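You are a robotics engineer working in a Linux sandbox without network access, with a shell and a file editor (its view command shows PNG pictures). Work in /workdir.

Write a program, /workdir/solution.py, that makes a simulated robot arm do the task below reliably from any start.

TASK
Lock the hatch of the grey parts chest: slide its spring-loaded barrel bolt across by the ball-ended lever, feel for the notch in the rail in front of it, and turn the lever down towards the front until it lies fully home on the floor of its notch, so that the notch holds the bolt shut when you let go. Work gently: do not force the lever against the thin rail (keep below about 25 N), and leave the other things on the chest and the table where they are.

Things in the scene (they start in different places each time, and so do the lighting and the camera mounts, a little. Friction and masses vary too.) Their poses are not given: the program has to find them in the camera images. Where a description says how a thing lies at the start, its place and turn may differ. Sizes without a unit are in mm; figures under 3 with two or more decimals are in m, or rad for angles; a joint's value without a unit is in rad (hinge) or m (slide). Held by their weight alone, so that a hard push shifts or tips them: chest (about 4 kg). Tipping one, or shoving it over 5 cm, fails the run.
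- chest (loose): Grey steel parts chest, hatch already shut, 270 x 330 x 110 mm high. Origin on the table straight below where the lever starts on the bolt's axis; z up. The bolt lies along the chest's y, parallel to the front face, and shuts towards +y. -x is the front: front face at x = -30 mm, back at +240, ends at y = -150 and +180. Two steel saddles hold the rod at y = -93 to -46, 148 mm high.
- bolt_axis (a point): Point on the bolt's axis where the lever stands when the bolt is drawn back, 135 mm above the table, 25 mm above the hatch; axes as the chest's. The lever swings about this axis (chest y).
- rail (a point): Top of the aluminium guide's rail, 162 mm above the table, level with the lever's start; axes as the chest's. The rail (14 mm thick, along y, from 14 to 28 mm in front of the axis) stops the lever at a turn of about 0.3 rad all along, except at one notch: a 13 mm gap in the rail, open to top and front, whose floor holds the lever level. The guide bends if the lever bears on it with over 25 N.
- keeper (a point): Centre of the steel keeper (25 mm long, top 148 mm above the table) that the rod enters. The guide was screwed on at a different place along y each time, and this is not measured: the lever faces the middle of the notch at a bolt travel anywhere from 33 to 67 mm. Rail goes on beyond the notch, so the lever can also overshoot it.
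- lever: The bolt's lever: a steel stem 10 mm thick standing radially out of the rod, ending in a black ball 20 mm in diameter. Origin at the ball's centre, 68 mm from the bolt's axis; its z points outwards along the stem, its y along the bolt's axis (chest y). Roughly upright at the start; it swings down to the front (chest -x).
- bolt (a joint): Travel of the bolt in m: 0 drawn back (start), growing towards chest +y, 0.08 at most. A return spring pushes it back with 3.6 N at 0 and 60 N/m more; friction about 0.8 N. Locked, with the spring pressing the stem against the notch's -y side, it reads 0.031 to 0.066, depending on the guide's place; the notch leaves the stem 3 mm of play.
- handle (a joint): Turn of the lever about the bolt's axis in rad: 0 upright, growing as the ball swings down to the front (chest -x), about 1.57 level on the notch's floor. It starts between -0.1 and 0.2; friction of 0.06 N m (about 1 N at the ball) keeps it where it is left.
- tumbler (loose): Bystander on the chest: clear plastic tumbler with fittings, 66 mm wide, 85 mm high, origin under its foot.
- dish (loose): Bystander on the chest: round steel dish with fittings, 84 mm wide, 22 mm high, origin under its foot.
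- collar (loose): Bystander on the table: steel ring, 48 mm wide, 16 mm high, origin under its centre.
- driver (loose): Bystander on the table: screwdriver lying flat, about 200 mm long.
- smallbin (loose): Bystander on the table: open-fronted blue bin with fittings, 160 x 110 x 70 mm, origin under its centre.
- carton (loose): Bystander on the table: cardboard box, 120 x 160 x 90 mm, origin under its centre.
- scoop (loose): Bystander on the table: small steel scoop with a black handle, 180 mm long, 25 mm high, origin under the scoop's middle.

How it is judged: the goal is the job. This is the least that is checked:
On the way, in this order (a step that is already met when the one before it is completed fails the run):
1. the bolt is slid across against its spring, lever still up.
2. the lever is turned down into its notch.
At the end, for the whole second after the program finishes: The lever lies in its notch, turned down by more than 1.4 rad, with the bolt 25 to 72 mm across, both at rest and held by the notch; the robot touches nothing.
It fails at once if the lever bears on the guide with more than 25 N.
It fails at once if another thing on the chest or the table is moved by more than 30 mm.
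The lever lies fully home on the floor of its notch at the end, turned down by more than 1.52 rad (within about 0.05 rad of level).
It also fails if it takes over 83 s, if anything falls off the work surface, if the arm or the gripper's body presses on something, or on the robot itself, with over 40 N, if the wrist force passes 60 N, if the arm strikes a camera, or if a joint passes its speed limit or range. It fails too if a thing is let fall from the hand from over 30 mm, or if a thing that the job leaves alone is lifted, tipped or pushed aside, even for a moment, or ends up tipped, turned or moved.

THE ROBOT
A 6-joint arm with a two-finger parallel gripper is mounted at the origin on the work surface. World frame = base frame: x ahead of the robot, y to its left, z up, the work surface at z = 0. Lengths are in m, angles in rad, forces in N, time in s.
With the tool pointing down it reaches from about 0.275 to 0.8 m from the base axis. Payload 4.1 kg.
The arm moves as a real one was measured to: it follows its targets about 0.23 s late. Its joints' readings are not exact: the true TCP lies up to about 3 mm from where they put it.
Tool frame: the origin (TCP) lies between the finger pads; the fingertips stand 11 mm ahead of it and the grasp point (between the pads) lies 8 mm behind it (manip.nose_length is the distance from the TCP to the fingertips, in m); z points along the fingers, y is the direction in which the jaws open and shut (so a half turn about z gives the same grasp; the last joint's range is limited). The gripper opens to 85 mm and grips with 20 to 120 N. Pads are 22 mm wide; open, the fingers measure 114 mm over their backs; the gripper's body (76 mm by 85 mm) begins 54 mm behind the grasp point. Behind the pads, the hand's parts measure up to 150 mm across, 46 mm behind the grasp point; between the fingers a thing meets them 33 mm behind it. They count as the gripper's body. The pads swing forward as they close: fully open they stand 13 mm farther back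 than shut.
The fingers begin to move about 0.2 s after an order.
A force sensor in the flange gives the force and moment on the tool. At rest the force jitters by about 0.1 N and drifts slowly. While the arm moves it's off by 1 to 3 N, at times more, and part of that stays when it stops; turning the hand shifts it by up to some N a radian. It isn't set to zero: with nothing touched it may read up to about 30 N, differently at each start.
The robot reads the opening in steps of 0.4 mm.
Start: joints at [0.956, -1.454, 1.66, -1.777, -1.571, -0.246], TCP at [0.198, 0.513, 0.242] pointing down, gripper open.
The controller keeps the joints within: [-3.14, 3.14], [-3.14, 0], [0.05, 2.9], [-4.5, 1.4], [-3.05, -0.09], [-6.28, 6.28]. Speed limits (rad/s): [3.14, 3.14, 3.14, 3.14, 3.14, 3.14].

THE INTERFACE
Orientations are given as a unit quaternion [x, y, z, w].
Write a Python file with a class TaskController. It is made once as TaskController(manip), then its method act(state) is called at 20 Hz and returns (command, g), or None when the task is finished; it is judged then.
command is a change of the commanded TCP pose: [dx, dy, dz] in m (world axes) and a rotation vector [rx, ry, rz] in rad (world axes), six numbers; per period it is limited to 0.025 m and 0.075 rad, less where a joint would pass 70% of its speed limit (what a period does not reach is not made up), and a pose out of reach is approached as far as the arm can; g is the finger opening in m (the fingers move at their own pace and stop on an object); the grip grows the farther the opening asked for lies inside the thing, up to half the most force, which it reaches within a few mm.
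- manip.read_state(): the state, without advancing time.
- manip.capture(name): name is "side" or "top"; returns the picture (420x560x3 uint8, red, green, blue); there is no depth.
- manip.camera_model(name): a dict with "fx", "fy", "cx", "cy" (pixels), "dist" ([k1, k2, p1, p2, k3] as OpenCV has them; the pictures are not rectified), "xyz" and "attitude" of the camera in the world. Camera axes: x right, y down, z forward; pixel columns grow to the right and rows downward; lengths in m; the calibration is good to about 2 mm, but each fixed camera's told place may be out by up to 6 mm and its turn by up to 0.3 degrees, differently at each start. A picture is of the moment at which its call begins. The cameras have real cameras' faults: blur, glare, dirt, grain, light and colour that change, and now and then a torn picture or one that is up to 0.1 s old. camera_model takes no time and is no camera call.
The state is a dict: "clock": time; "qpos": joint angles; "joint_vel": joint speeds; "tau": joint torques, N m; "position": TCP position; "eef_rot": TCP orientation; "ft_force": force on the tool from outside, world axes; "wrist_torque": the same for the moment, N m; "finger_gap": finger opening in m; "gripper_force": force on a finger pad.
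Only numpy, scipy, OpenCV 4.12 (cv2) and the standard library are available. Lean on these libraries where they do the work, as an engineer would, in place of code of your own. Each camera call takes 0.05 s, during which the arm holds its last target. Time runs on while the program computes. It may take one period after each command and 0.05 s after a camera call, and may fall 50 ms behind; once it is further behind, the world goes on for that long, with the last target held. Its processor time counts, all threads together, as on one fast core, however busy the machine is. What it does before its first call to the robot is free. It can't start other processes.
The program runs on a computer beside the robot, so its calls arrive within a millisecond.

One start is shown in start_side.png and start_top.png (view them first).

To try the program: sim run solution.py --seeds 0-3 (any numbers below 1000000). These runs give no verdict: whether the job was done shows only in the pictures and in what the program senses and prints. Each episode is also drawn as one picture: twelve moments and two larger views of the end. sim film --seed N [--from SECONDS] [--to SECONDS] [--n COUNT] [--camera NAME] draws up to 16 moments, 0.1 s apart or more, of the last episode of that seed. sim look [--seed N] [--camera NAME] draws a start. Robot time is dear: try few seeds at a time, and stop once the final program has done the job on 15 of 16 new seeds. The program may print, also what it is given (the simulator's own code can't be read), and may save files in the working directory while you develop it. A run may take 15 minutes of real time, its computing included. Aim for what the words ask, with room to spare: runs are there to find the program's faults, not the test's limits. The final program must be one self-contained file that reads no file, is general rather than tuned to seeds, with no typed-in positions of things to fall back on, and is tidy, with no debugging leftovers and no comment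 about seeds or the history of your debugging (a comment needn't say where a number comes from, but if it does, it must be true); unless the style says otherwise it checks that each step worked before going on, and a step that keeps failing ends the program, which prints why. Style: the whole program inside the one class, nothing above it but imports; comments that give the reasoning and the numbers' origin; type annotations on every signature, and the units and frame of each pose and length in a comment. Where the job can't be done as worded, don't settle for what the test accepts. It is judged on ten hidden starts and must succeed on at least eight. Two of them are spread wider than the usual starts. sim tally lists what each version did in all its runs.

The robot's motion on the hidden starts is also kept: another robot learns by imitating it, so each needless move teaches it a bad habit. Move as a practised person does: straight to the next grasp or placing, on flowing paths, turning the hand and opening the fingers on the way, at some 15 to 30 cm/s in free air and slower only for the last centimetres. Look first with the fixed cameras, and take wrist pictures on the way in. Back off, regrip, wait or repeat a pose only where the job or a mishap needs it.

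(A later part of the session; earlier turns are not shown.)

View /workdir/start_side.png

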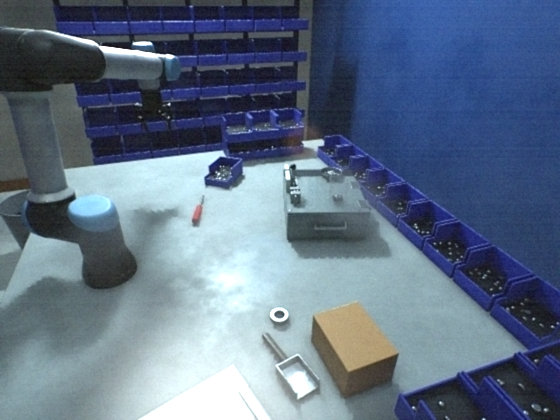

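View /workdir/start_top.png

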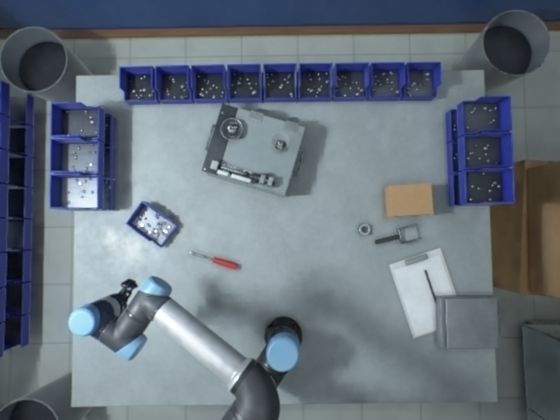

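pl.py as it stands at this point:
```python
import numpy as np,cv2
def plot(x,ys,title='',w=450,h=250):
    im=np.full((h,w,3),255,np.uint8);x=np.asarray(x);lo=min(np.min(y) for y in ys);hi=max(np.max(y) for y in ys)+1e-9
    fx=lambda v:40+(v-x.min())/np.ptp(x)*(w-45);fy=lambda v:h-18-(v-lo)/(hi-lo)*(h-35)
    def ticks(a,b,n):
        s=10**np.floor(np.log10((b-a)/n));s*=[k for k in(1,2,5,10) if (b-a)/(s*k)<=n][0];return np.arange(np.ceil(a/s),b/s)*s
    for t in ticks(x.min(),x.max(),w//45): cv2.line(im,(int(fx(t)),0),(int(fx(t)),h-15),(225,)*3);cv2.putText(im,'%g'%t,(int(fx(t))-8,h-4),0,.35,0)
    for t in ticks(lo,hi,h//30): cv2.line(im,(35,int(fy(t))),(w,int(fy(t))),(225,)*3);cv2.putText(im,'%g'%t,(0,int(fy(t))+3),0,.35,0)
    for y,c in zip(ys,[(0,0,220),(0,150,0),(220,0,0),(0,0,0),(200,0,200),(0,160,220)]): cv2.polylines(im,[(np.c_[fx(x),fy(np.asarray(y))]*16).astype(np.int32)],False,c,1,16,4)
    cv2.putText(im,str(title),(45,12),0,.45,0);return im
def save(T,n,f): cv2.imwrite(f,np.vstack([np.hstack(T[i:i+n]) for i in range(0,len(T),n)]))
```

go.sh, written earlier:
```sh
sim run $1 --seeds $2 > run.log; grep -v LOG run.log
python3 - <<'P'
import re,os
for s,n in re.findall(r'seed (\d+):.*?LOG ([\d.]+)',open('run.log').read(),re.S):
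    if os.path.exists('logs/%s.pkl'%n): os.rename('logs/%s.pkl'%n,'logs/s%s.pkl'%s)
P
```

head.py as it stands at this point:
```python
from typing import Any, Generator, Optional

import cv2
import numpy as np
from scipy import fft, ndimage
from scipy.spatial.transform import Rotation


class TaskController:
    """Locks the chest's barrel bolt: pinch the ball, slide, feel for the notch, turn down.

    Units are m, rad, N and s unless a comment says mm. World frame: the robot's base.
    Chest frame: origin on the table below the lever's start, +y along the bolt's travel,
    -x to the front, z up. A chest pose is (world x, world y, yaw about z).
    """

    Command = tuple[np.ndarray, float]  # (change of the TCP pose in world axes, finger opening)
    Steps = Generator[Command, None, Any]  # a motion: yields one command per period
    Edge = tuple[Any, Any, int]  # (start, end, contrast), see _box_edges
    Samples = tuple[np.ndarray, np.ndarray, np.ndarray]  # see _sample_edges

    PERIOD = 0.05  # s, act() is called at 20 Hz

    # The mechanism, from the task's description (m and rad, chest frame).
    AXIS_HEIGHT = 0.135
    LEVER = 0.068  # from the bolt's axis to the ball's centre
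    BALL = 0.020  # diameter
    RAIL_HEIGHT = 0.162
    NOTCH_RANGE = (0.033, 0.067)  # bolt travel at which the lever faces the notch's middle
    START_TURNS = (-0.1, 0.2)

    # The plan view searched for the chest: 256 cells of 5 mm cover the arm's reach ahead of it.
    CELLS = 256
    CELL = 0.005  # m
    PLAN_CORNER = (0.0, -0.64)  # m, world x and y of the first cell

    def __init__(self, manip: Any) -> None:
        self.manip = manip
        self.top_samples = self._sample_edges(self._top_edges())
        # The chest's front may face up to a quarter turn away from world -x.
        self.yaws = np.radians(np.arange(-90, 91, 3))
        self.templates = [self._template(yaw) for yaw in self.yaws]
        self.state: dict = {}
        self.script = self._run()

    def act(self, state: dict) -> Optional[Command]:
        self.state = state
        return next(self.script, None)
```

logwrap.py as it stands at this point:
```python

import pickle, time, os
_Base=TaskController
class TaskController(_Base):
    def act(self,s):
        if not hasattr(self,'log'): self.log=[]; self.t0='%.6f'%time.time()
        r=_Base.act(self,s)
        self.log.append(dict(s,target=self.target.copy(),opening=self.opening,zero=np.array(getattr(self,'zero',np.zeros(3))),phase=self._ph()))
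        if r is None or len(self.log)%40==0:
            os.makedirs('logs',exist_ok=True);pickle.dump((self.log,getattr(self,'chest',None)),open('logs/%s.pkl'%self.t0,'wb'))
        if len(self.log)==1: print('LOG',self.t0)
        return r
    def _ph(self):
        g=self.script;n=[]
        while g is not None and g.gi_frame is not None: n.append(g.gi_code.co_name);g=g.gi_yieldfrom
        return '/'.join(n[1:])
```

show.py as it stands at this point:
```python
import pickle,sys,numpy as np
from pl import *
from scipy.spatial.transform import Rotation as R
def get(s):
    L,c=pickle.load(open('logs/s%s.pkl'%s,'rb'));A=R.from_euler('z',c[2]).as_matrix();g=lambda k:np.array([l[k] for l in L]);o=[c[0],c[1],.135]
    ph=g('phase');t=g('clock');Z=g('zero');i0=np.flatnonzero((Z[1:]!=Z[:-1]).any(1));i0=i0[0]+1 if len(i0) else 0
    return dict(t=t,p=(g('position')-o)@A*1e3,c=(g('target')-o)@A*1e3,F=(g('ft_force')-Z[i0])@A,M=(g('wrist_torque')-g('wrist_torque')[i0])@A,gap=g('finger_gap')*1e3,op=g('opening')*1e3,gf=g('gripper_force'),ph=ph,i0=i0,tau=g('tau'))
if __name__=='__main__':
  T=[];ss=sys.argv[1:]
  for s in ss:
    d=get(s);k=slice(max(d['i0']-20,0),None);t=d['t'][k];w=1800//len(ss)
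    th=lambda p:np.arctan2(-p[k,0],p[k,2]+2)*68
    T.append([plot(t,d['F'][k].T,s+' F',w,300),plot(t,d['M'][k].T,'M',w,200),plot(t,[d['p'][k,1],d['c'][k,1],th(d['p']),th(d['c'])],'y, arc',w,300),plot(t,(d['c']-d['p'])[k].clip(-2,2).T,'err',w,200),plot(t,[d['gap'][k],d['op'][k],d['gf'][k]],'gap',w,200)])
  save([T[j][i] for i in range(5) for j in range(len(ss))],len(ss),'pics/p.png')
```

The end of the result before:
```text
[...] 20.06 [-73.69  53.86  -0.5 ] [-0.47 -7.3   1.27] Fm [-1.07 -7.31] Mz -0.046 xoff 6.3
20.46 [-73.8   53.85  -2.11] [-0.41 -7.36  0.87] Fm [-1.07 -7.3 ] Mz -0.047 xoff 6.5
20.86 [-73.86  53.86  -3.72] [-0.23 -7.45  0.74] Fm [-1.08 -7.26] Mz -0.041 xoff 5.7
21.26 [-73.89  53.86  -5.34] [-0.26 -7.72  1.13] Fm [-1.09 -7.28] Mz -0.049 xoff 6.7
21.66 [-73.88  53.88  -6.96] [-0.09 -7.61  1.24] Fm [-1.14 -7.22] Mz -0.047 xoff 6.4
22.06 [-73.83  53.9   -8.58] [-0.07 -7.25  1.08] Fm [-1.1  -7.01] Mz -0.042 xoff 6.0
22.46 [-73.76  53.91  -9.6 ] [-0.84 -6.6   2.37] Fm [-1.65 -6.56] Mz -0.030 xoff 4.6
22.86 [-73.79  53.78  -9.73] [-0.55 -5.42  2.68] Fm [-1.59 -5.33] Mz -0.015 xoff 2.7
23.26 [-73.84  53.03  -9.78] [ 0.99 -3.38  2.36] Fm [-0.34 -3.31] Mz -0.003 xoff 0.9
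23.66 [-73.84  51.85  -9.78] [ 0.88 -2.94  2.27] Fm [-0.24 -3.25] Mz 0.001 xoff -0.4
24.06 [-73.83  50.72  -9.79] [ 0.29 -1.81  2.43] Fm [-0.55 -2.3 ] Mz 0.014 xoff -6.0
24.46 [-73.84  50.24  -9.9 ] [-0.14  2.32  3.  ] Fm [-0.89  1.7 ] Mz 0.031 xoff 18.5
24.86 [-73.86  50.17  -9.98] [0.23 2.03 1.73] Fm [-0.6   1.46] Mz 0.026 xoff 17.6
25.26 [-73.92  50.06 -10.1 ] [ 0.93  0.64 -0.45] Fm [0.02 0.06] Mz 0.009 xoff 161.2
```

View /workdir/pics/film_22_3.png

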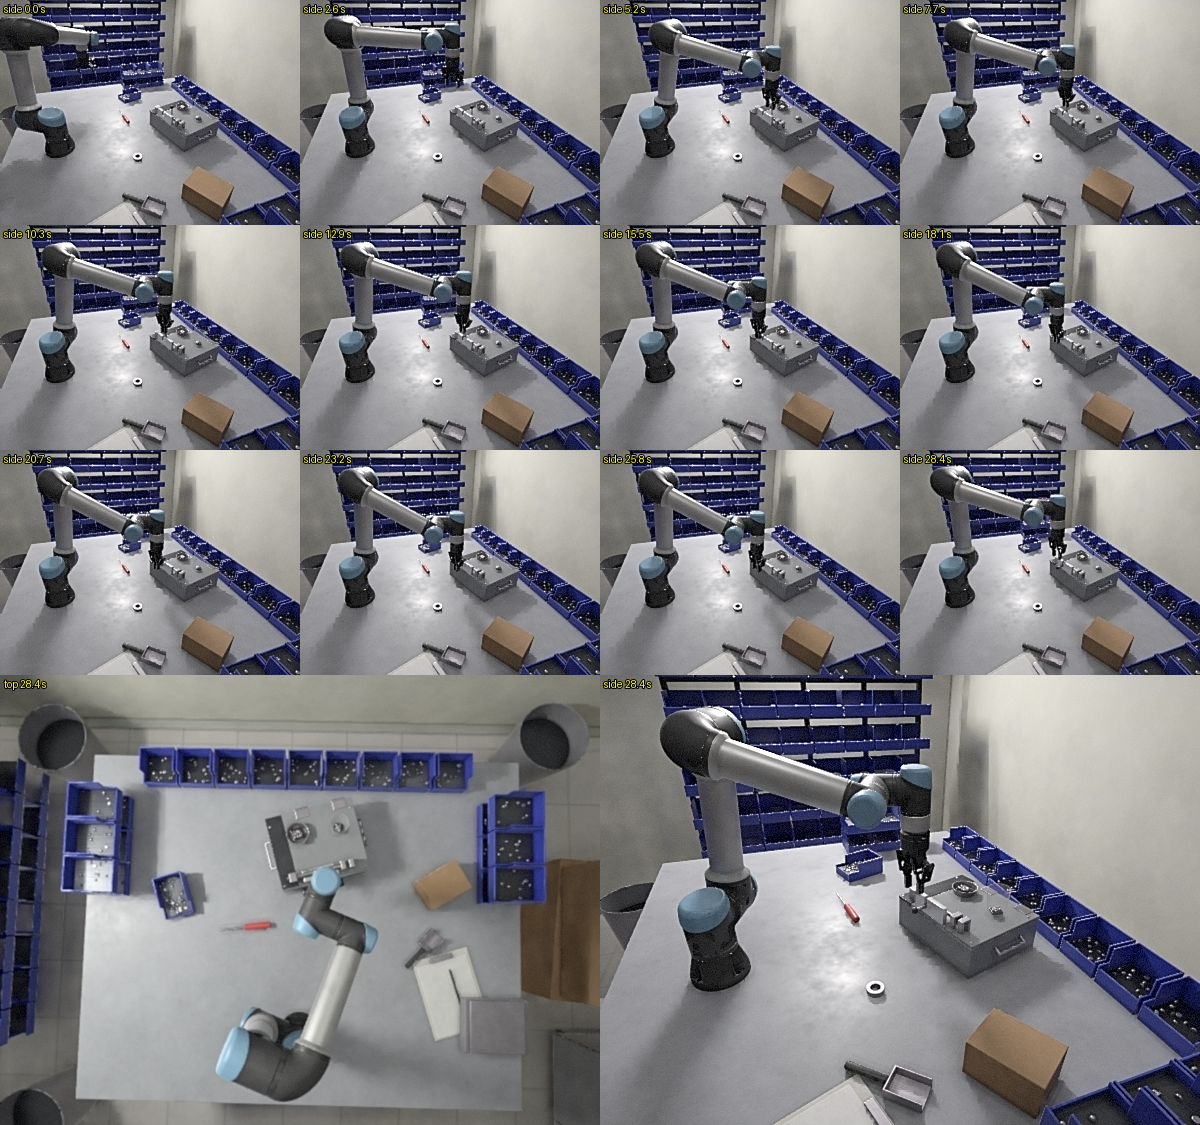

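```bash
cd /workdir; cat > lag.py <<'E'
from show import *
from scipy.optimize import least_squares
T=[]
def model(c,delay,tau):
    n=len(c);k=np.arange(n);u=np.stack([np.interp(k-delay,k,c[:,i]) for i in range(3)],1);y=u.copy();a=np.exp(-1/tau)
    for i in range(1,n): y[i]=a*y[i-1]+(1-a)*u[i]
    return y
for s in (2,3):
    d=get(s);c,p=d['c'],d['p'];k=slice(-30,None)
    r=least_squares(lambda v:(model(c,*v)-p)[k,2],[2.3,2]);print(r.x,np.abs(r.fun).max())
    e=(p-model(c,*r.x));q=slice(d['i0'],None)
    T+=[plot(d['t'][q],[e[q,2].clip(-1,1)*10,d['F'][q,2],-d['M'][q,1]/.26],s,1800,400)]
save(T,1,'pics/p.png')
E
python3 lag.py
```

View /workdir/pics/p.png

```text
[3.29549456 2.61187422] 0.2349445792651057
[3.28545056 2.6270952 ] 0.2500270704838581
```

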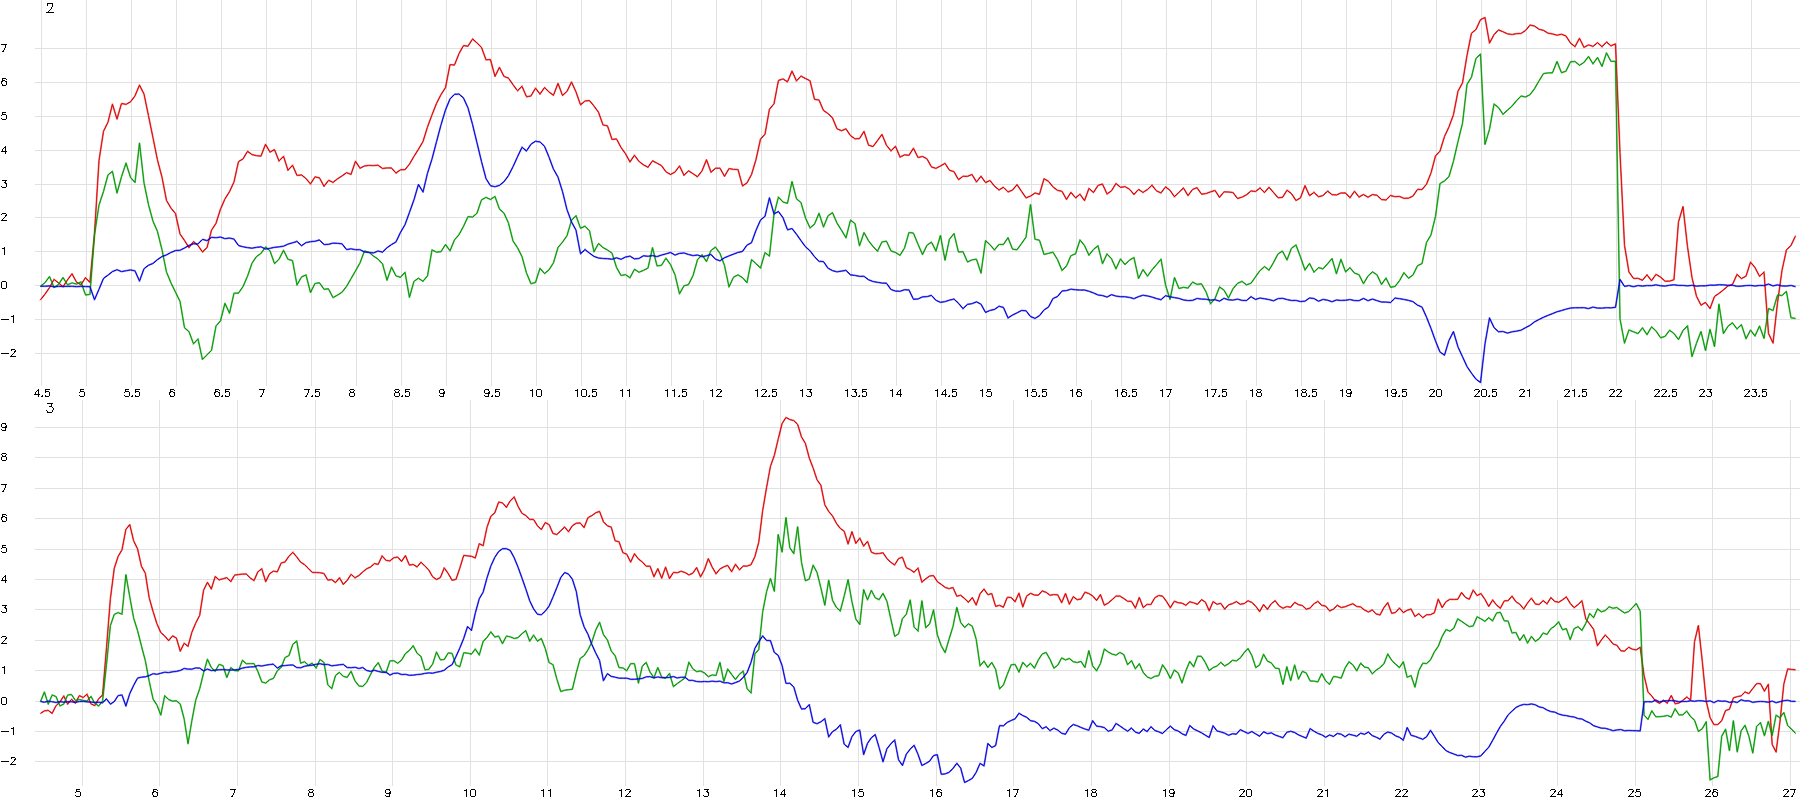

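```bash
cd /workdir; python3 - <<'E'
t=open('head.py').read()
t=t.replace('''    START_TURNS = (-0.1, 0.2)
''','''    START_TURNS = (-0.1, 0.2)
    SPRING = (3.6, 60.0)  # N at no travel, N/m

    # Measured in trial runs.
    LAG = 0.25  # s from a command to the TCP's being there
    SENSOR_ARM = 0.26  # m, the wrist moment per newton of sideways force on the pads
    GRIP = 0.0178  # m, an opening that pinches with about 18 N; at 44 N the turning ball binds
    RAIL_TURN = 0.36  # rad, the commanded turn at which the lever leans on the rail with 3 N

    # The stem meets the guide 28 to 30 mm from the axis, so the guide takes about 2.4 times the
    # force on the ball: its 25 N are 10 N at the hand. Touches are therefore made with 3 to 4 N.
    TOUCH = 3.0  # N along the ball's arc; turning the free lever takes about 1.2 N
    BLOCKED = 5.5  # N along the ball's arc
    CLEAR_TURN = 0.22  # rad, upright enough to slide without rubbing on the rail
''')
t=t.replace('''        self.state: dict = {}
''','''        self.state: dict = {}
        self.chest = np.zeros(3)  # chest pose (world; m, m, rad)
        self.target = np.zeros(3)  # commanded TCP position (m, world)
        self.opening = 0.072  # m, commanded; leaves 14 mm between the nearer pad and the ball
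        # The commanded TCP is the ball's place at this travel and turn, plus an offset that
        # takes up the errors of the cameras and the arm as touch reveals them.
        self.travel = 0.0  # m
        self.turn = 0.0  # rad
        self.offset = np.zeros(3)  # m, chest frame
        self.zero = np.zeros(4)  # what _reading() gives with nothing touched
''')
open('head.py','w').write(t)
E
cat > motion.py <<'E'
    # ------------------------------------------------------------------ the job

    def _run(self) -> Steps:
        """The hand points down throughout, with its jaws along the bolt: the pads then push the
        bolt squarely, and the ball can turn between them as it swings down."""
        self.target = np.array(self.state["position"])
        sight = self._look() or self._look() or self._look()
        if sight is None:
            print("Stopped: the chest was not found in three looks.")
            return
        self.chest, self.turn, notch = sight
        try:
            yield from self._reach()
            yield from self._pinch()
            yield from self._lock(notch)
            yield from self._let_go()
            print("Locked: the lever lies on the floor of its notch, which holds the bolt.")
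        except RuntimeError as problem:
            print(f"Stopped: {problem}.")
            yield from self._open(0.05)
        yield from self._withdraw()

    def _reach(self) -> Steps:
        """One arc to the ball, turning the hand on the way and ending straight down."""
        # 12 mm to the +y side, more than the cameras' error, so that the closing jaws draw the
        # bolt along its travel and never force it against its back stop.
        self.travel = 0.012
        start, goal = self.target, self._hand_place()
        above = goal + [0, 0, 0.13]
        s = np.linspace(0, 1, 200)[:, None]
        curve = ((1 - s)**3 * start + 3 * s * (1 - s)**2 * (0.3 * start + 0.7 * above)
                 + 3 * s**2 * (1 - s) * above + s**3 * goal)  # a cubic Bezier curve
        lengths = np.append(0, np.linalg.norm(np.diff(curve, axis=0), axis=1).cumsum())
        facing = Rotation.from_euler("xz", [np.pi, self.chest[2]])
        twist = (facing * Rotation.from_quat(self.state["eef_rot"]).inv()).as_rotvec()
        done = speed = turned = 0.0
        while done < lengths[-1]:
            # Up to 0.28 m/s, gathering speed at 0.7 m/s^2 and losing it at 0.35 m/s^2.
            speed = min(speed + 0.7 * self.PERIOD, 0.28, np.sqrt(2 * 0.35 * (lengths[-1] - done)))
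            done += speed * self.PERIOD
            share = self._ease(done / (lengths[-1] - 0.04))  # the turn ends 4 cm before the ball
            place = np.array([np.interp(done, lengths, axis) for axis in curve.T])
            yield self._command(place, twist * (share - turned))
            turned = share
        for _ in range(20):
            if np.linalg.norm(self.state["position"] - goal) < 0.002:
                return
            yield self._command(goal)
        raise RuntimeError("the hand did not reach the lever")

    def _pinch(self) -> Steps:
        """Grips the ball, taking a new hold only if it sits too near the pads' edge."""
        wide = self.opening
        for _ in range(3):
            drawn, aside = yield from self._close()
            held = self.state["gripper_force"] > 8 and self.state["finger_gap"] > 0.015
            # The pads reach 11 mm to either side, and the ball creeps a little as it turns.
            if held and abs(aside) < 0.007:
                self.offset[1] += self.travel - drawn
                self.travel = drawn
                return
            yield from self._open(wide)
            self.offset[0] += np.clip(aside, -0.01, 0.01)
            yield from self._move_to(self._hand_place(), 0.4)
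        raise RuntimeError("the ball could not be gripped")

    def _close(self) -> Steps:
        """Closes the jaws at 60 mm/s and zeroes the sensor just before a pad meets the ball.

        Returns how far that pad then drew the bolt, and how far the ball lies from the pads'
        middle along chest x (both m).
        """
        readings, first, drawn = [], None, 0.0
        closing = round((self.opening - self.GRIP) / 0.003)
        for _ in range(closing + 7):  # the fingers follow some five periods late
            self.opening = max(self.opening - 0.003, self.GRIP)
            yield self._command(self.target)
            readings.append(self._reading())
            if first is None and len(readings) > 5:
                self.zero = np.mean(readings[-6:-2], axis=0)
                push = (self.zero - readings[-1])[1]
                if abs(push) > 2:  # about half the spring's preload
                    first = len(readings) - 1
                    gap = self.state["finger_gap"] + 0.0015  # the touch was half a period ago
                    drawn = max(gap - self.BALL, 0) / 2 if push > 0 else 0.0
        if first is None:
            return 0.0, 0.0
        # The spring's force acts at the ball, so its moment about z tells where the ball is.
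        _, spring, _, moment = np.mean(readings[first:], axis=0) - self.zero
        return drawn, moment / spring

    def _lock(self, notch: float) -> Steps:
        """Slides the bolt across and turns the lever into the notch seen at a travel (m)."""
        # Feeling starts 11 mm short of the notch's middle, on solid rail, but not before the bolt
        # is 26 mm across. A second try does not trust the picture and covers the whole range.
        for start in (max(notch - 0.011, 0.026), 0.024):
            try:
                yield from self._glide(start, self.CLEAR_TURN)
                if (yield from self._lean()):
                    yield from self._feel_for_notch()
                yield from self._turn_down()
                yield from self._hand_over()
                return
            except RuntimeError as problem:
                if self.state["gripper_force"] < 5:
                    raise
                print(f"Lifting the lever again: {problem}.")
                yield from self._glide(self.travel, self.CLEAR_TURN)
        yield from self._glide(0.003, self.CLEAR_TURN)  # so that the bolt does not snap back
        raise RuntimeError("the lever did not go home in two tries")

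    def _lean(self) -> Steps:
        """Tips the lever onto the rail. Returns False if it is facing the notch already."""
        while self._resistance() < self.TOUCH - 0.5:
            if self.turn > 0.6:
                return False
            yield self._step(0.0, 0.006)
        # Take back most of the motion that the lagging arm has still to make.
        self.turn -= 0.004 * self.LAG / self.LEVER
        # The rail fixes the lever's true turn, and with it the centre of the arc to come.
        before = self._ball_at(self.travel, self.turn)
        self.turn = self.RAIL_TURN
        self.offset += before - self._ball_at(self.travel, self.turn)
        return True

    def _feel_for_notch(self) -> Steps:
        """Draws the lever along the rail until the rail gives way, then rounds the notch's edge."""
        while self._resistance() > 1.6:
            if self.travel > self.NOTCH_RANGE[1] + 0.005:
                raise RuntimeError("no notch was felt in the rail")
            # Only ease off: following the edge downwards would hide it.
            yield self._step(0.007, -0.001 * max(self._resistance() - 4.5, 0))
        # In trial runs the rail's push had gone 5 mm short of the notch's middle.
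        middle = self.travel - 0.007 * self.LAG + 0.005
        while self.travel < middle:
            yield self._step(min(0.007, (middle - self.travel) / self.PERIOD + 1e-6), 0.007)

    def _turn_down(self) -> Steps:
        """Swings the lever down the notch and presses it lightly onto the floor."""
        speed = 0.007  # m/s along the ball's arc
        while self.turn < 1.5:
            if self._resistance() > self.BLOCKED + 2 * (self.turn > 0.6):
                raise RuntimeError("the lever caught in the notch")
            # Slowly until the stem is between the notch's sides, and slowly again near the floor.
            limit = 0.012 if self.turn < self.RAIL_TURN + 0.12 else 0.07
            braking = np.sqrt(0.004**2 + 2 * 0.1 * (1.5 - self.turn) * self.LEVER)
            speed = min(speed + 0.15 * self.PERIOD, limit, braking)
            yield self._step(self._centring(), speed)

        # The force is now vertical, where the moment cannot help, and the reading wanders by a
        # newton or so. The floor is a quick rise, and it has to last once the arm stands.
        forces = []
        while self.turn < 1.8:
            yield self._step(self._centring(), 0.004)
            forces.append(self._force()[2])
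            free = np.median(forces[-12:-3] or forces[:1])
            if forces[-1] > free + 2:
                self.turn -= 0.002 * self.LAG / self.LEVER
                for _ in range(5):
                    yield self._step(0.0, 0.0)
                if self._force()[2] > free + 1.8:
                    return
        raise RuntimeError("the notch's floor was not felt")

    def _hand_over(self) -> Steps:
        """Eases the bolt back until the notch's side, not the hand, bears the spring."""
        start = self.travel
        for _ in range(80):
            load = -self._force()[1]
            if load < 0.5:
                return
            if self.travel < start - 0.007:  # the play is only 3 mm
                break
            yield self._step(-0.0006 * (load + 1.5), 0.0)
        raise RuntimeError("the notch does not hold the bolt")

    def _let_go(self) -> Steps:
        """Opens the jaws; a bolt that was not held would follow the pad and press on it."""
        yield from self._open(0.04)
        if abs(self._force()[1]) > 2.5:
            raise RuntimeError("the bolt sprang back on being let go")

    def _withdraw(self) -> Steps:
        """Lifts the hand 7 cm, clear of the lever, and lets the arm come to rest."""
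        yield from self._move_to(self.target + [0, 0, 0.07], 0.6)
        for _ in range(6):
            yield self._command(self.target)

    # ------------------------------------------------------------------ moving and feeling

    def _glide(self, travel: float, turn: float) -> Steps:
        """Moves the held lever smoothly to a travel (m) and turn (rad), at up to 7 cm/s."""
        way = np.array([travel - self.travel, (turn - self.turn) * self.LEVER])
        periods = max(8, round(1.5 * np.linalg.norm(way) / 0.07 / self.PERIOD))
        for share in np.diff(self._ease(np.linspace(0, 1, periods + 1))):
            yield self._step(*(way * share / self.PERIOD))

    def _step(self, slide: float, swing: float) -> Command:
        """One period with the ball in hand, at speeds along the bolt and along the arc (m/s).

        The hand yields to force along the stem, which corrects the centre of its arc. Against the
        arm's 7 N/mm, 0.5 mm/s per newton is about as much as its lag allows.
        """
        if self.state["gripper_force"] < 5:
            raise RuntimeError("the ball slipped out of the fingers")
        outward = np.array([-np.sin(self.turn), 0, np.cos(self.turn)])
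        self.offset += outward * (self._force() @ outward) * 0.0004 * self.PERIOD
        self.travel += slide * self.PERIOD
        self.turn += swing * self.PERIOD / self.LEVER
        return self._command(self._hand_place())

    def _centring(self) -> float:
        """Speed along the bolt (m/s) away from a side of the notch that the stem is rubbing."""
        rubbing = self._force()[1] + self.SPRING[0] + self.SPRING[1] * self.travel
        return 0.0006 * (rubbing - np.clip(rubbing, -1.5, 1.5))  # the bolt's friction is 0.8 N

    def _open(self, opening: float) -> Steps:
        """Opens the jaws (m) and waits, for a second at most, until they are nearly there."""
        self.opening = opening
        for _ in range(20):
            if self.state["finger_gap"] > opening - 0.008:
                return
            yield self._command(self.target)

    def _move_to(self, goal: np.ndarray, duration: float) -> Steps:
        """A smooth straight move of the empty hand to a place (m, world) in a time (s)."""
        start = self.target
        for share in self._ease(np.linspace(0, 1, round(duration / self.PERIOD) + 1))[1:]:
            yield self._command(start + share * (goal - start))

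    def _command(self, place: np.ndarray, twist: Any = (0.0, 0.0, 0.0)) -> Command:
        """The command that takes the TCP to a place (m, world) and turns it (rad, world axes)."""
        change, self.target = place - self.target, place
        return np.concatenate([change, twist]), self.opening

    def _hand_place(self) -> np.ndarray:
        """The TCP's place (m, world) for the commanded travel and turn."""
        return self._to_world(self.chest, self._ball_at(self.travel, self.turn) + self.offset)

    def _reading(self) -> np.ndarray:
        """Force on the pads (N) and moment about z (N m), in chest axes, not zeroed.

        The level forces are worked out from the wrist moment, which is far steadier than the
        force reading while the arm moves.
        """
        mx, my, mz = Rotation.from_euler("z", -self.chest[2]).apply(self.state["wrist_torque"])
        return np.array([-my / self.SENSOR_ARM, mx / self.SENSOR_ARM, self.state["ft_force"][2], mz])

    def _force(self) -> np.ndarray:
        """The ball's force on the hand (N, chest axes)."""
        return (self._reading() - self.zero)[:3]

    def _resistance(self) -> float:
        """How hard the lever resists being turned down (N along the ball's arc)."""
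        return float(self._force() @ [np.cos(self.turn), 0, np.sin(self.turn)])

    @staticmethod
    def _ease(share: Any) -> Any:
        """A share from 0 to 1, reshaped to start and end at rest."""
        share = np.clip(share, 0, 1)
        return share * share * (3 - 2 * share)

E
cat > logwrap.py <<'E'

import pickle, time, os
_Base=TaskController
class TaskController(_Base):
    def _look(self):
        self.sight=_Base._look(self); return self.sight
    def _picture(self,n):
        r=_Base._picture(self,n); self.pics.append((n,)+r); return r
    def act(self,s):
        if not hasattr(self,'log'): self.log=[]; self.pics=[]; self.t0='%.6f'%time.time()
        r=_Base.act(self,s)
        self.log.append(dict(s,target=self.target.copy(),opening=self.opening,zero=self.zero.copy(),phase=self._ph(),turn=self.turn,travel=self.travel,offset=self.offset.copy(),f=self._reading()-self.zero))
        if r is None: self._picture('side')
        if r is None or len(self.log)%100==0:
            os.makedirs('logs',exist_ok=True);pickle.dump((self.log,self.sight,self.pics if r is None else None),open('logs/%s.pkl'%self.t0,'wb'))
        if len(self.log)==1: print('LOG',self.t0)
        return r
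    def _ph(self):
        g=self.script;n=[]
        while g is not None and g.gi_frame is not None: n.append(g.gi_code.co_name);g=g.gi_yieldfrom
        return n[-1] if n else ''
E
cat > build.sh <<'E'
cat head.py motion.py vision.py > solution.py; cat solution.py logwrap.py > dev.py
E
cat > show.py <<'E'
import pickle,sys,numpy as np
from pl import *
from scipy.spatial.transform import Rotation as R
def get(s):
    L,sight,pics=pickle.load(open('logs/s%s.pkl'%s,'rb'));c=sight[0];A=R.from_euler('z',c[2]).as_matrix();g=lambda k:np.array([l[k] for l in L]);o=[c[0],c[1],.135]
    d={k:g(k) for k in('clock','phase','turn','travel','offset','f','finger_gap','gripper_force')}
    d.update(p=(g('position')-o)@A*1e3,c=(g('target')-o)@A*1e3,sight=sight,pics=pics);d['ft']=d['f'][:,0]*np.cos(d['turn'])+d['f'][:,2]*np.sin(d['turn'])
    return d
def stats(s):
    d=get(s);ph=d['phase'];I=lambda n:np.flatnonzero(ph==n);f=d['f'];p=d['p']
    xo=lambda k:f[k,3].mean()/f[k,1].mean()*1e3
    g=I('_glide');l=I('_lean');fe=I('_feel_for_notch');td=I('_turn_down');h=I('_hand_over');op=I('_open')
    y0=d['offset'][g[0],1]*1e3;k0=np.arange(g[0]-5,g[-1]);x0=xo(k0)
    rail=np.arange(l[-1],fe[-1]+1) if len(fe) else l
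    end=op[-1]-len(op)+4;wall=p[end,1]-y0;mid=wall+1.5
    gone=fe[np.argmax(d['ft'][fe]<=1.6)] if len(fe) else l[-1]
    ax=p[td[-1],0]+xo(td[-25:-8])+68
    th0=np.arcsin(-(p[g[0],0]+x0-ax)/68)
    print(f"{s:>4} T {d['clock'][-1]:.1f} y0 {y0:5.1f} xoff {x0:5.1f}>{xo(td[-25:-8]):5.1f} axis {ax:5.1f} th0 {d['sight'][1]:5.2f}/{th0:5.2f} railcmd {d['turn'][l[-1]]:.2f} notch {d['sight'][2]*1e3:.1f} felt{mid-d['sight'][2]*1e3:+.1f} gone{mid-(p[gone,1]-y0):+.1f} swingY{p[td[len(td)//2],1]-y0-mid:+.1f} railF {d['ft'][rail].max():.1f} swingF {d['ft'][td[:-25]].max():.1f} Fy {f[g[0]:end,1].min():.1f},{f[g[0]:end,1].max():.1f} floor {d['turn'][td[-1]]:.3f} dz {p[g[0],2]-p[end,2]:.1f} Fz {f[td[-8]:end,2].max()-f[op[-1],2]:.1f},{f[end-2,2]-f[op[-1],2]:.1f}")
    return th0
if __name__=='__main__':
  T=[];ss=sys.argv[1:]
  for s in ss:
    try: stats(s)
    except Exception as e: print(s,repr(e))
    d=get(s);k=slice(np.flatnonzero(d['phase']=='_close')[0]+5,None);t=d['clock'][k]
    T+=[plot(t,[*d['f'][k,:3].T,d['ft'][k]],s+' F',1000,320),plot(t,[d['p'][k,1],d['c'][k,1],d['turn'][k]*50,d['gripper_force'][k]],'y, turn',700,320)]
  save(T[:12],2,'pics/p.png')
E
bash build.sh; bash go.sh dev.py 0-3; python3 show.py 0 1 2 3
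```

View /workdir/pics/p.png

```text
seed 0: ran (17.87 s, 0.17 s of it while the program computed)
  peaks (forces smoothed over 0.04 s; joint_speed as a share of its limit): {'wrist_N': 18.14, 'joint_speed': 0.2}
  printed:
    Lifting the lever again: the lever caught in the notch.
    Lifting the lever again: the lever caught in the notch.
    Stopped: the lever did not go home in two tries.
seed 1: ran (22.1 s, 0.2 s of it while the program computed)
  peaks (forces smoothed over 0.04 s; joint_speed as a share of its limit): {'wrist_N': 13.13, 'joint_speed': 0.17}
  printed:
    Lifting the lever again: no notch was felt in the rail.
    Lifting the lever again: the lever caught in the notch.
    Stopped: the lever did not go home in two tries.
seed 2: ran (17.75 s, 0.25 s of it while the program computed)
  peaks (forces smoothed over 0.04 s; joint_speed as a share of its limit): {'wrist_N': 9.26, 'joint_speed': 0.19}
  printed:
    Locked: the lever lies on the floor of its notch, which holds the bolt.
seed 3: ran (19.24 s, 0.24 s of it while the program computed)
  peaks (forces smoothed over 0.04 s; joint_speed as a share of its limit): {'wrist_N': 8.65, 'joint_speed': 0.2}
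  printed:
    Locked: the lever lies on the floor of its notch, which holds the bolt.
seed 0 drawn, picture: /workdir/pics/film_26_0.png
seed 1 drawn, picture: /workdir/pics/film_26_1.png
seed 2 drawn, picture: /workdir/pics/film_26_2.png
seed 3 drawn, picture: /workdir/pics/film_26_3.png
4 run
0 ValueError('zero-size array to reduction operation maximum which has no identity')
1 IndexError('index -1 is out of bounds for axis 0 with size 0')
   2 T 16.3 y0  -2.9 xoff  -6.1> -1.9 axis  -3.1 th0  0.09/ 0.13 railcmd 0.36 notch 50.5 felt-3.2 gone+7.8 swingY-1.0 railF 2.9 swingF 6.3 Fy -8.5,2.7 floor 1.742 dz 77.6 Fz 5.5,5.2
   3 T 17.8 y0   4.7 xoff   5.2>  8.9 axis   0.9 th0  0.16/ 0.10 railcmd 0.46 notch 50.5 felt-3.5 gone+6.8 swingY-1.0 railF 3.1 swingF 5.0 Fy -8.5,1.7 floor 1.751 dz 79.4 Fz 5.9,5.6
/workdir/show.py:11: RuntimeWarning: Mean of empty slice.
  xo=lambda k:f[k,3].mean()/f[k,1].mean()*1e3
numpy/_core/_methods.py:144: RuntimeWarning: invalid value encountered in scalar divide
  ret = ret.dtype.type(ret / rcount)
```

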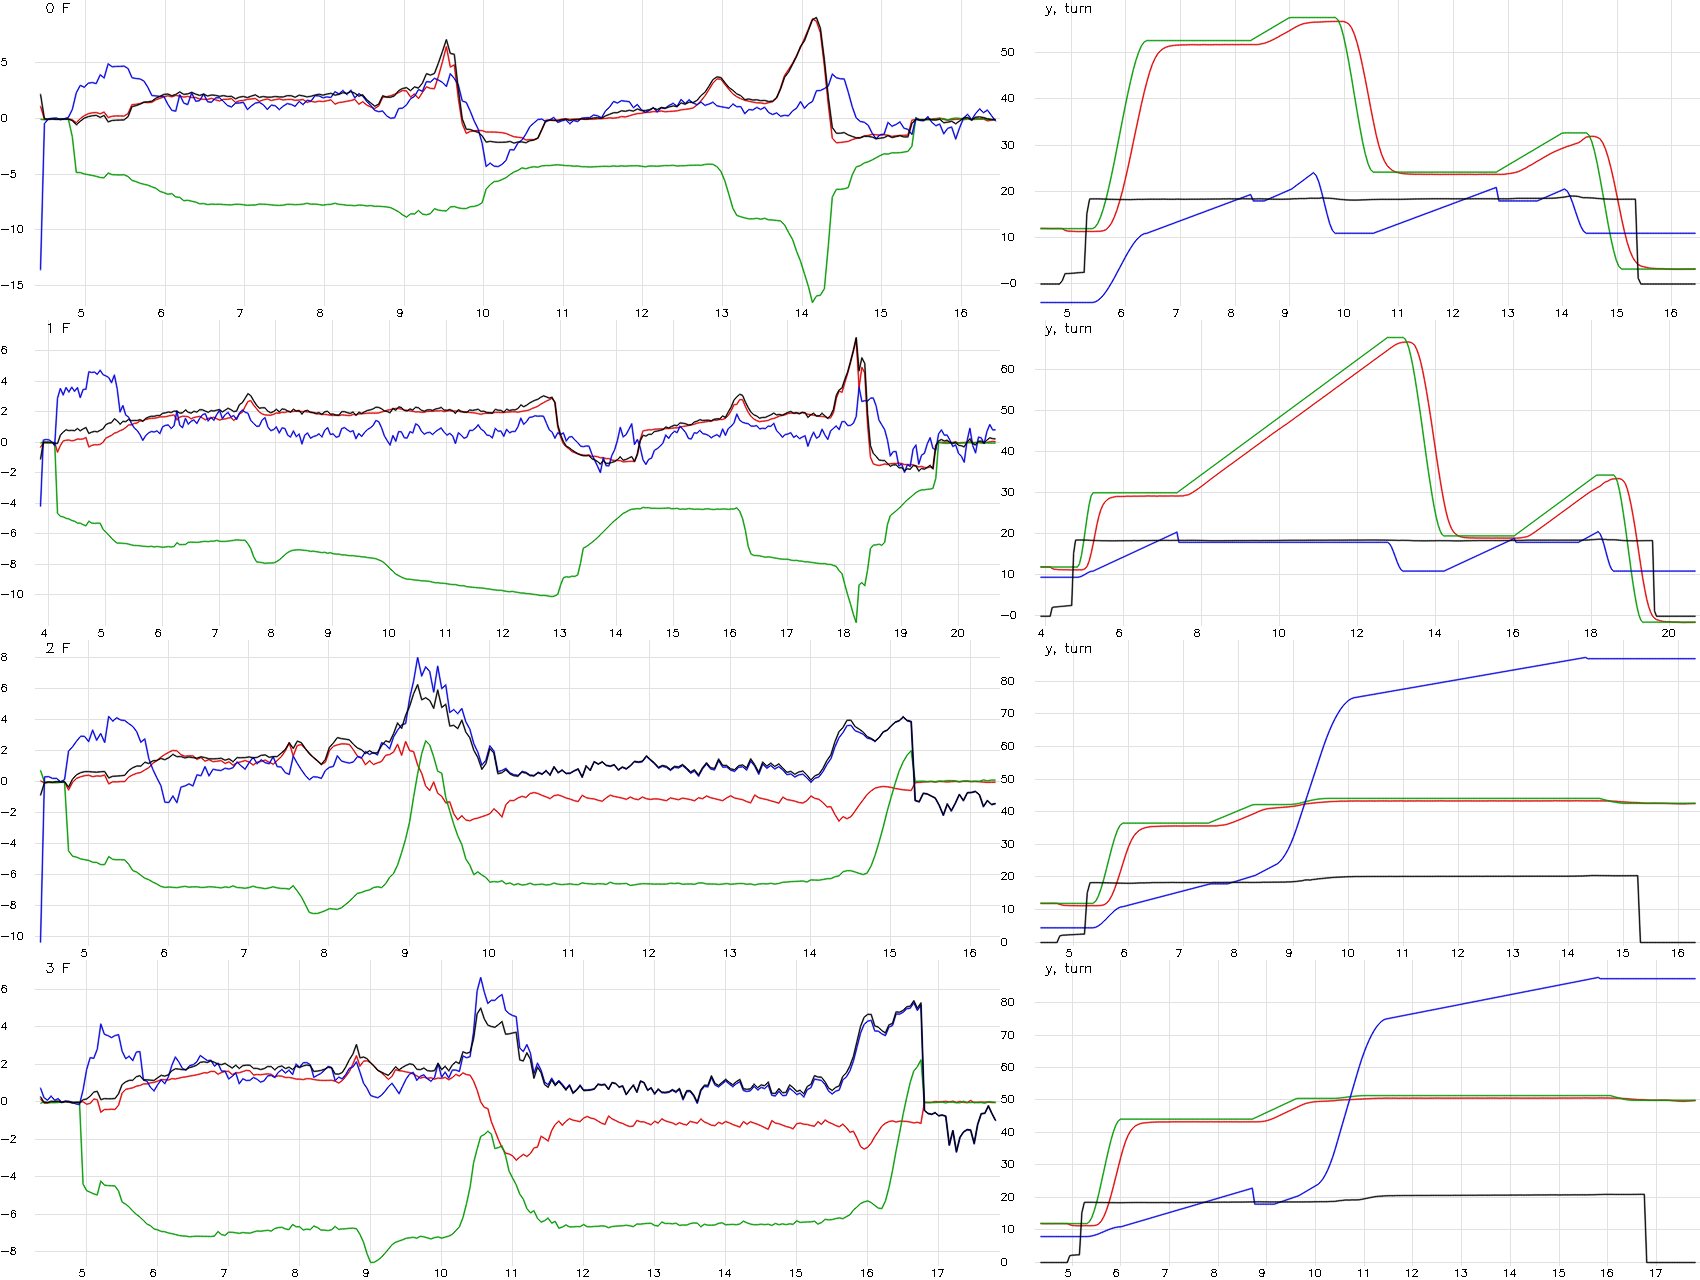

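```bash
cd /workdir; python3 - <<'E'
t=open('head.py').read()
t=t.replace("GRIP = 0.0178  # m, an opening that pinches with about 18 N; at 44 N the turning ball binds","GRIP = 0.0183  # m, an opening that pinches with 13 N; a firmer pinch brakes the turning ball")
t=t.replace("TOUCH = 3.0","TOUCH = 3.8").replace("BLOCKED = 5.5","BLOCKED = 6.0")
open('head.py','w').write(t)
t=open('motion.py').read()
t=t.replace("self.TOUCH - 0.5:","self.TOUCH:").replace("        # Take back most of the motion that the lagging arm has still to make.\n        self.turn -= 0.004 * self.LAG / self.LEVER\n","        # Take back half of the motion that the lagging arm has still to make.\n        self.turn -= 0.003 * self.LAG / self.LEVER\n")
t=t.replace("self._resistance() > 1.6:","self._resistance() > 2.7:").replace("self._resistance() - 4.5, 0","self._resistance() - 5.5, 0").replace("notch - 0.011","notch - 0.014")
open('motion.py','w').write(t)
E
sed -i "s/<=1.6)/<=2.7)/" show.py; bash build.sh; bash go.sh dev.py 0-5 | grep -v drawn; python3 show.py 0 1 2 3 4 5
```

View /workdir/pics/p.png

```text
seed 0: ran (18.62 s, 0.17 s of it while the program computed)
  peaks (forces smoothed over 0.04 s; joint_speed as a share of its limit): {'wrist_N': 12.63, 'joint_speed': 0.2}
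  printed:
    Locked: the lever lies on the floor of its notch, which holds the bolt.
seed 1: ran (17.45 s, 0.2 s of it while the program computed)
  peaks (forces smoothed over 0.04 s; joint_speed as a share of its limit): {'wrist_N': 10.43, 'joint_speed': 0.17}
  printed:
    Locked: the lever lies on the floor of its notch, which holds the bolt.
seed 2: ran (17.15 s, 0.25 s of it while the program computed)
  peaks (forces smoothed over 0.04 s; joint_speed as a share of its limit): {'wrist_N': 13.43, 'joint_speed': 0.19}
  printed:
    Locked: the lever lies on the floor of its notch, which holds the bolt.
seed 3: ran (18.59 s, 0.24 s of it while the program computed)
  peaks (forces smoothed over 0.04 s; joint_speed as a share of its limit): {'wrist_N': 12.81, 'joint_speed': 0.2}
  printed:
    Locked: the lever lies on the floor of its notch, which holds the bolt.
seed 4: ran (17.43 s, 0.13 s of it while the program computed)
  peaks (forces smoothed over 0.04 s; joint_speed as a share of its limit): {'wrist_N': 11.56, 'joint_speed': 0.19}
  printed:
    Locked: the lever lies on the floor of its notch, which holds the bolt.
seed 5: ran (16.9 s, 0.15 s of it while the program computed)
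  peaks (forces smoothed over 0.04 s; joint_speed as a share of its limit): {'wrist_N': 12.03, 'joint_speed': 0.18}
  printed:
    Locked: the lever lies on the floor of its notch, which holds the bolt.
6 run
   0 T 17.2 y0   0.2 xoff  -2.6>  0.9 axis  -2.3 th0 -0.08/-0.08 railcmd 0.41 notch 63.5 felt-2.7 gone+5.1 swingY-0.1 railF 5.1 swingF 3.1 Fy -12.5,1.0 floor 1.669 dz 73.3 Fz 4.9,3.5
   1 T 16.0 y0  -4.4 xoff   4.5>  6.6 axis   2.1 th0  0.19/ 0.15 railcmd 0.42 notch 45.5 felt-1.7 gone+6.1 swingY-1.0 railF 4.5 swingF 4.1 Fy -9.9,1.1 floor 1.669 dz 73.0 Fz 4.3,3.1
   2 T 15.7 y0  -2.9 xoff  -6.2> -2.3 axis  -2.7 th0  0.09/ 0.14 railcmd 0.37 notch 50.5 felt-3.1 gone+5.9 swingY-0.8 railF 5.2 swingF 2.0 Fy -12.9,0.4 floor 1.657 dz 73.1 Fz 5.4,3.8
   3 T 17.1 y0   4.7 xoff   5.1>  7.5 axis   0.2 th0  0.16/ 0.08 railcmd 0.47 notch 50.5 felt-3.4 gone+5.9 swingY-0.8 railF 4.9 swingF 2.0 Fy -12.1,1.0 floor 1.672 dz 74.8 Fz 4.3,4.2
   4 T 16.0 y0   3.2 xoff   3.6>  6.1 axis   5.3 th0  0.13/ 0.15 railcmd 0.37 notch 48.0 felt-0.5 gone+5.8 swingY-0.7 railF 4.7 swingF 2.8 Fy -11.3,1.5 floor 1.666 dz 72.9 Fz 5.3,2.2
   5 T 15.4 y0  -1.3 xoff   4.0>  4.1 axis   3.9 th0  0.18/ 0.17 railcmd 0.36 notch 49.5 felt-2.4 gone+5.3 swingY-0.2 railF 5.3 swingF 4.1 Fy -12.0,0.8 floor 1.672 dz 72.3 Fz 4.5,2.4
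```

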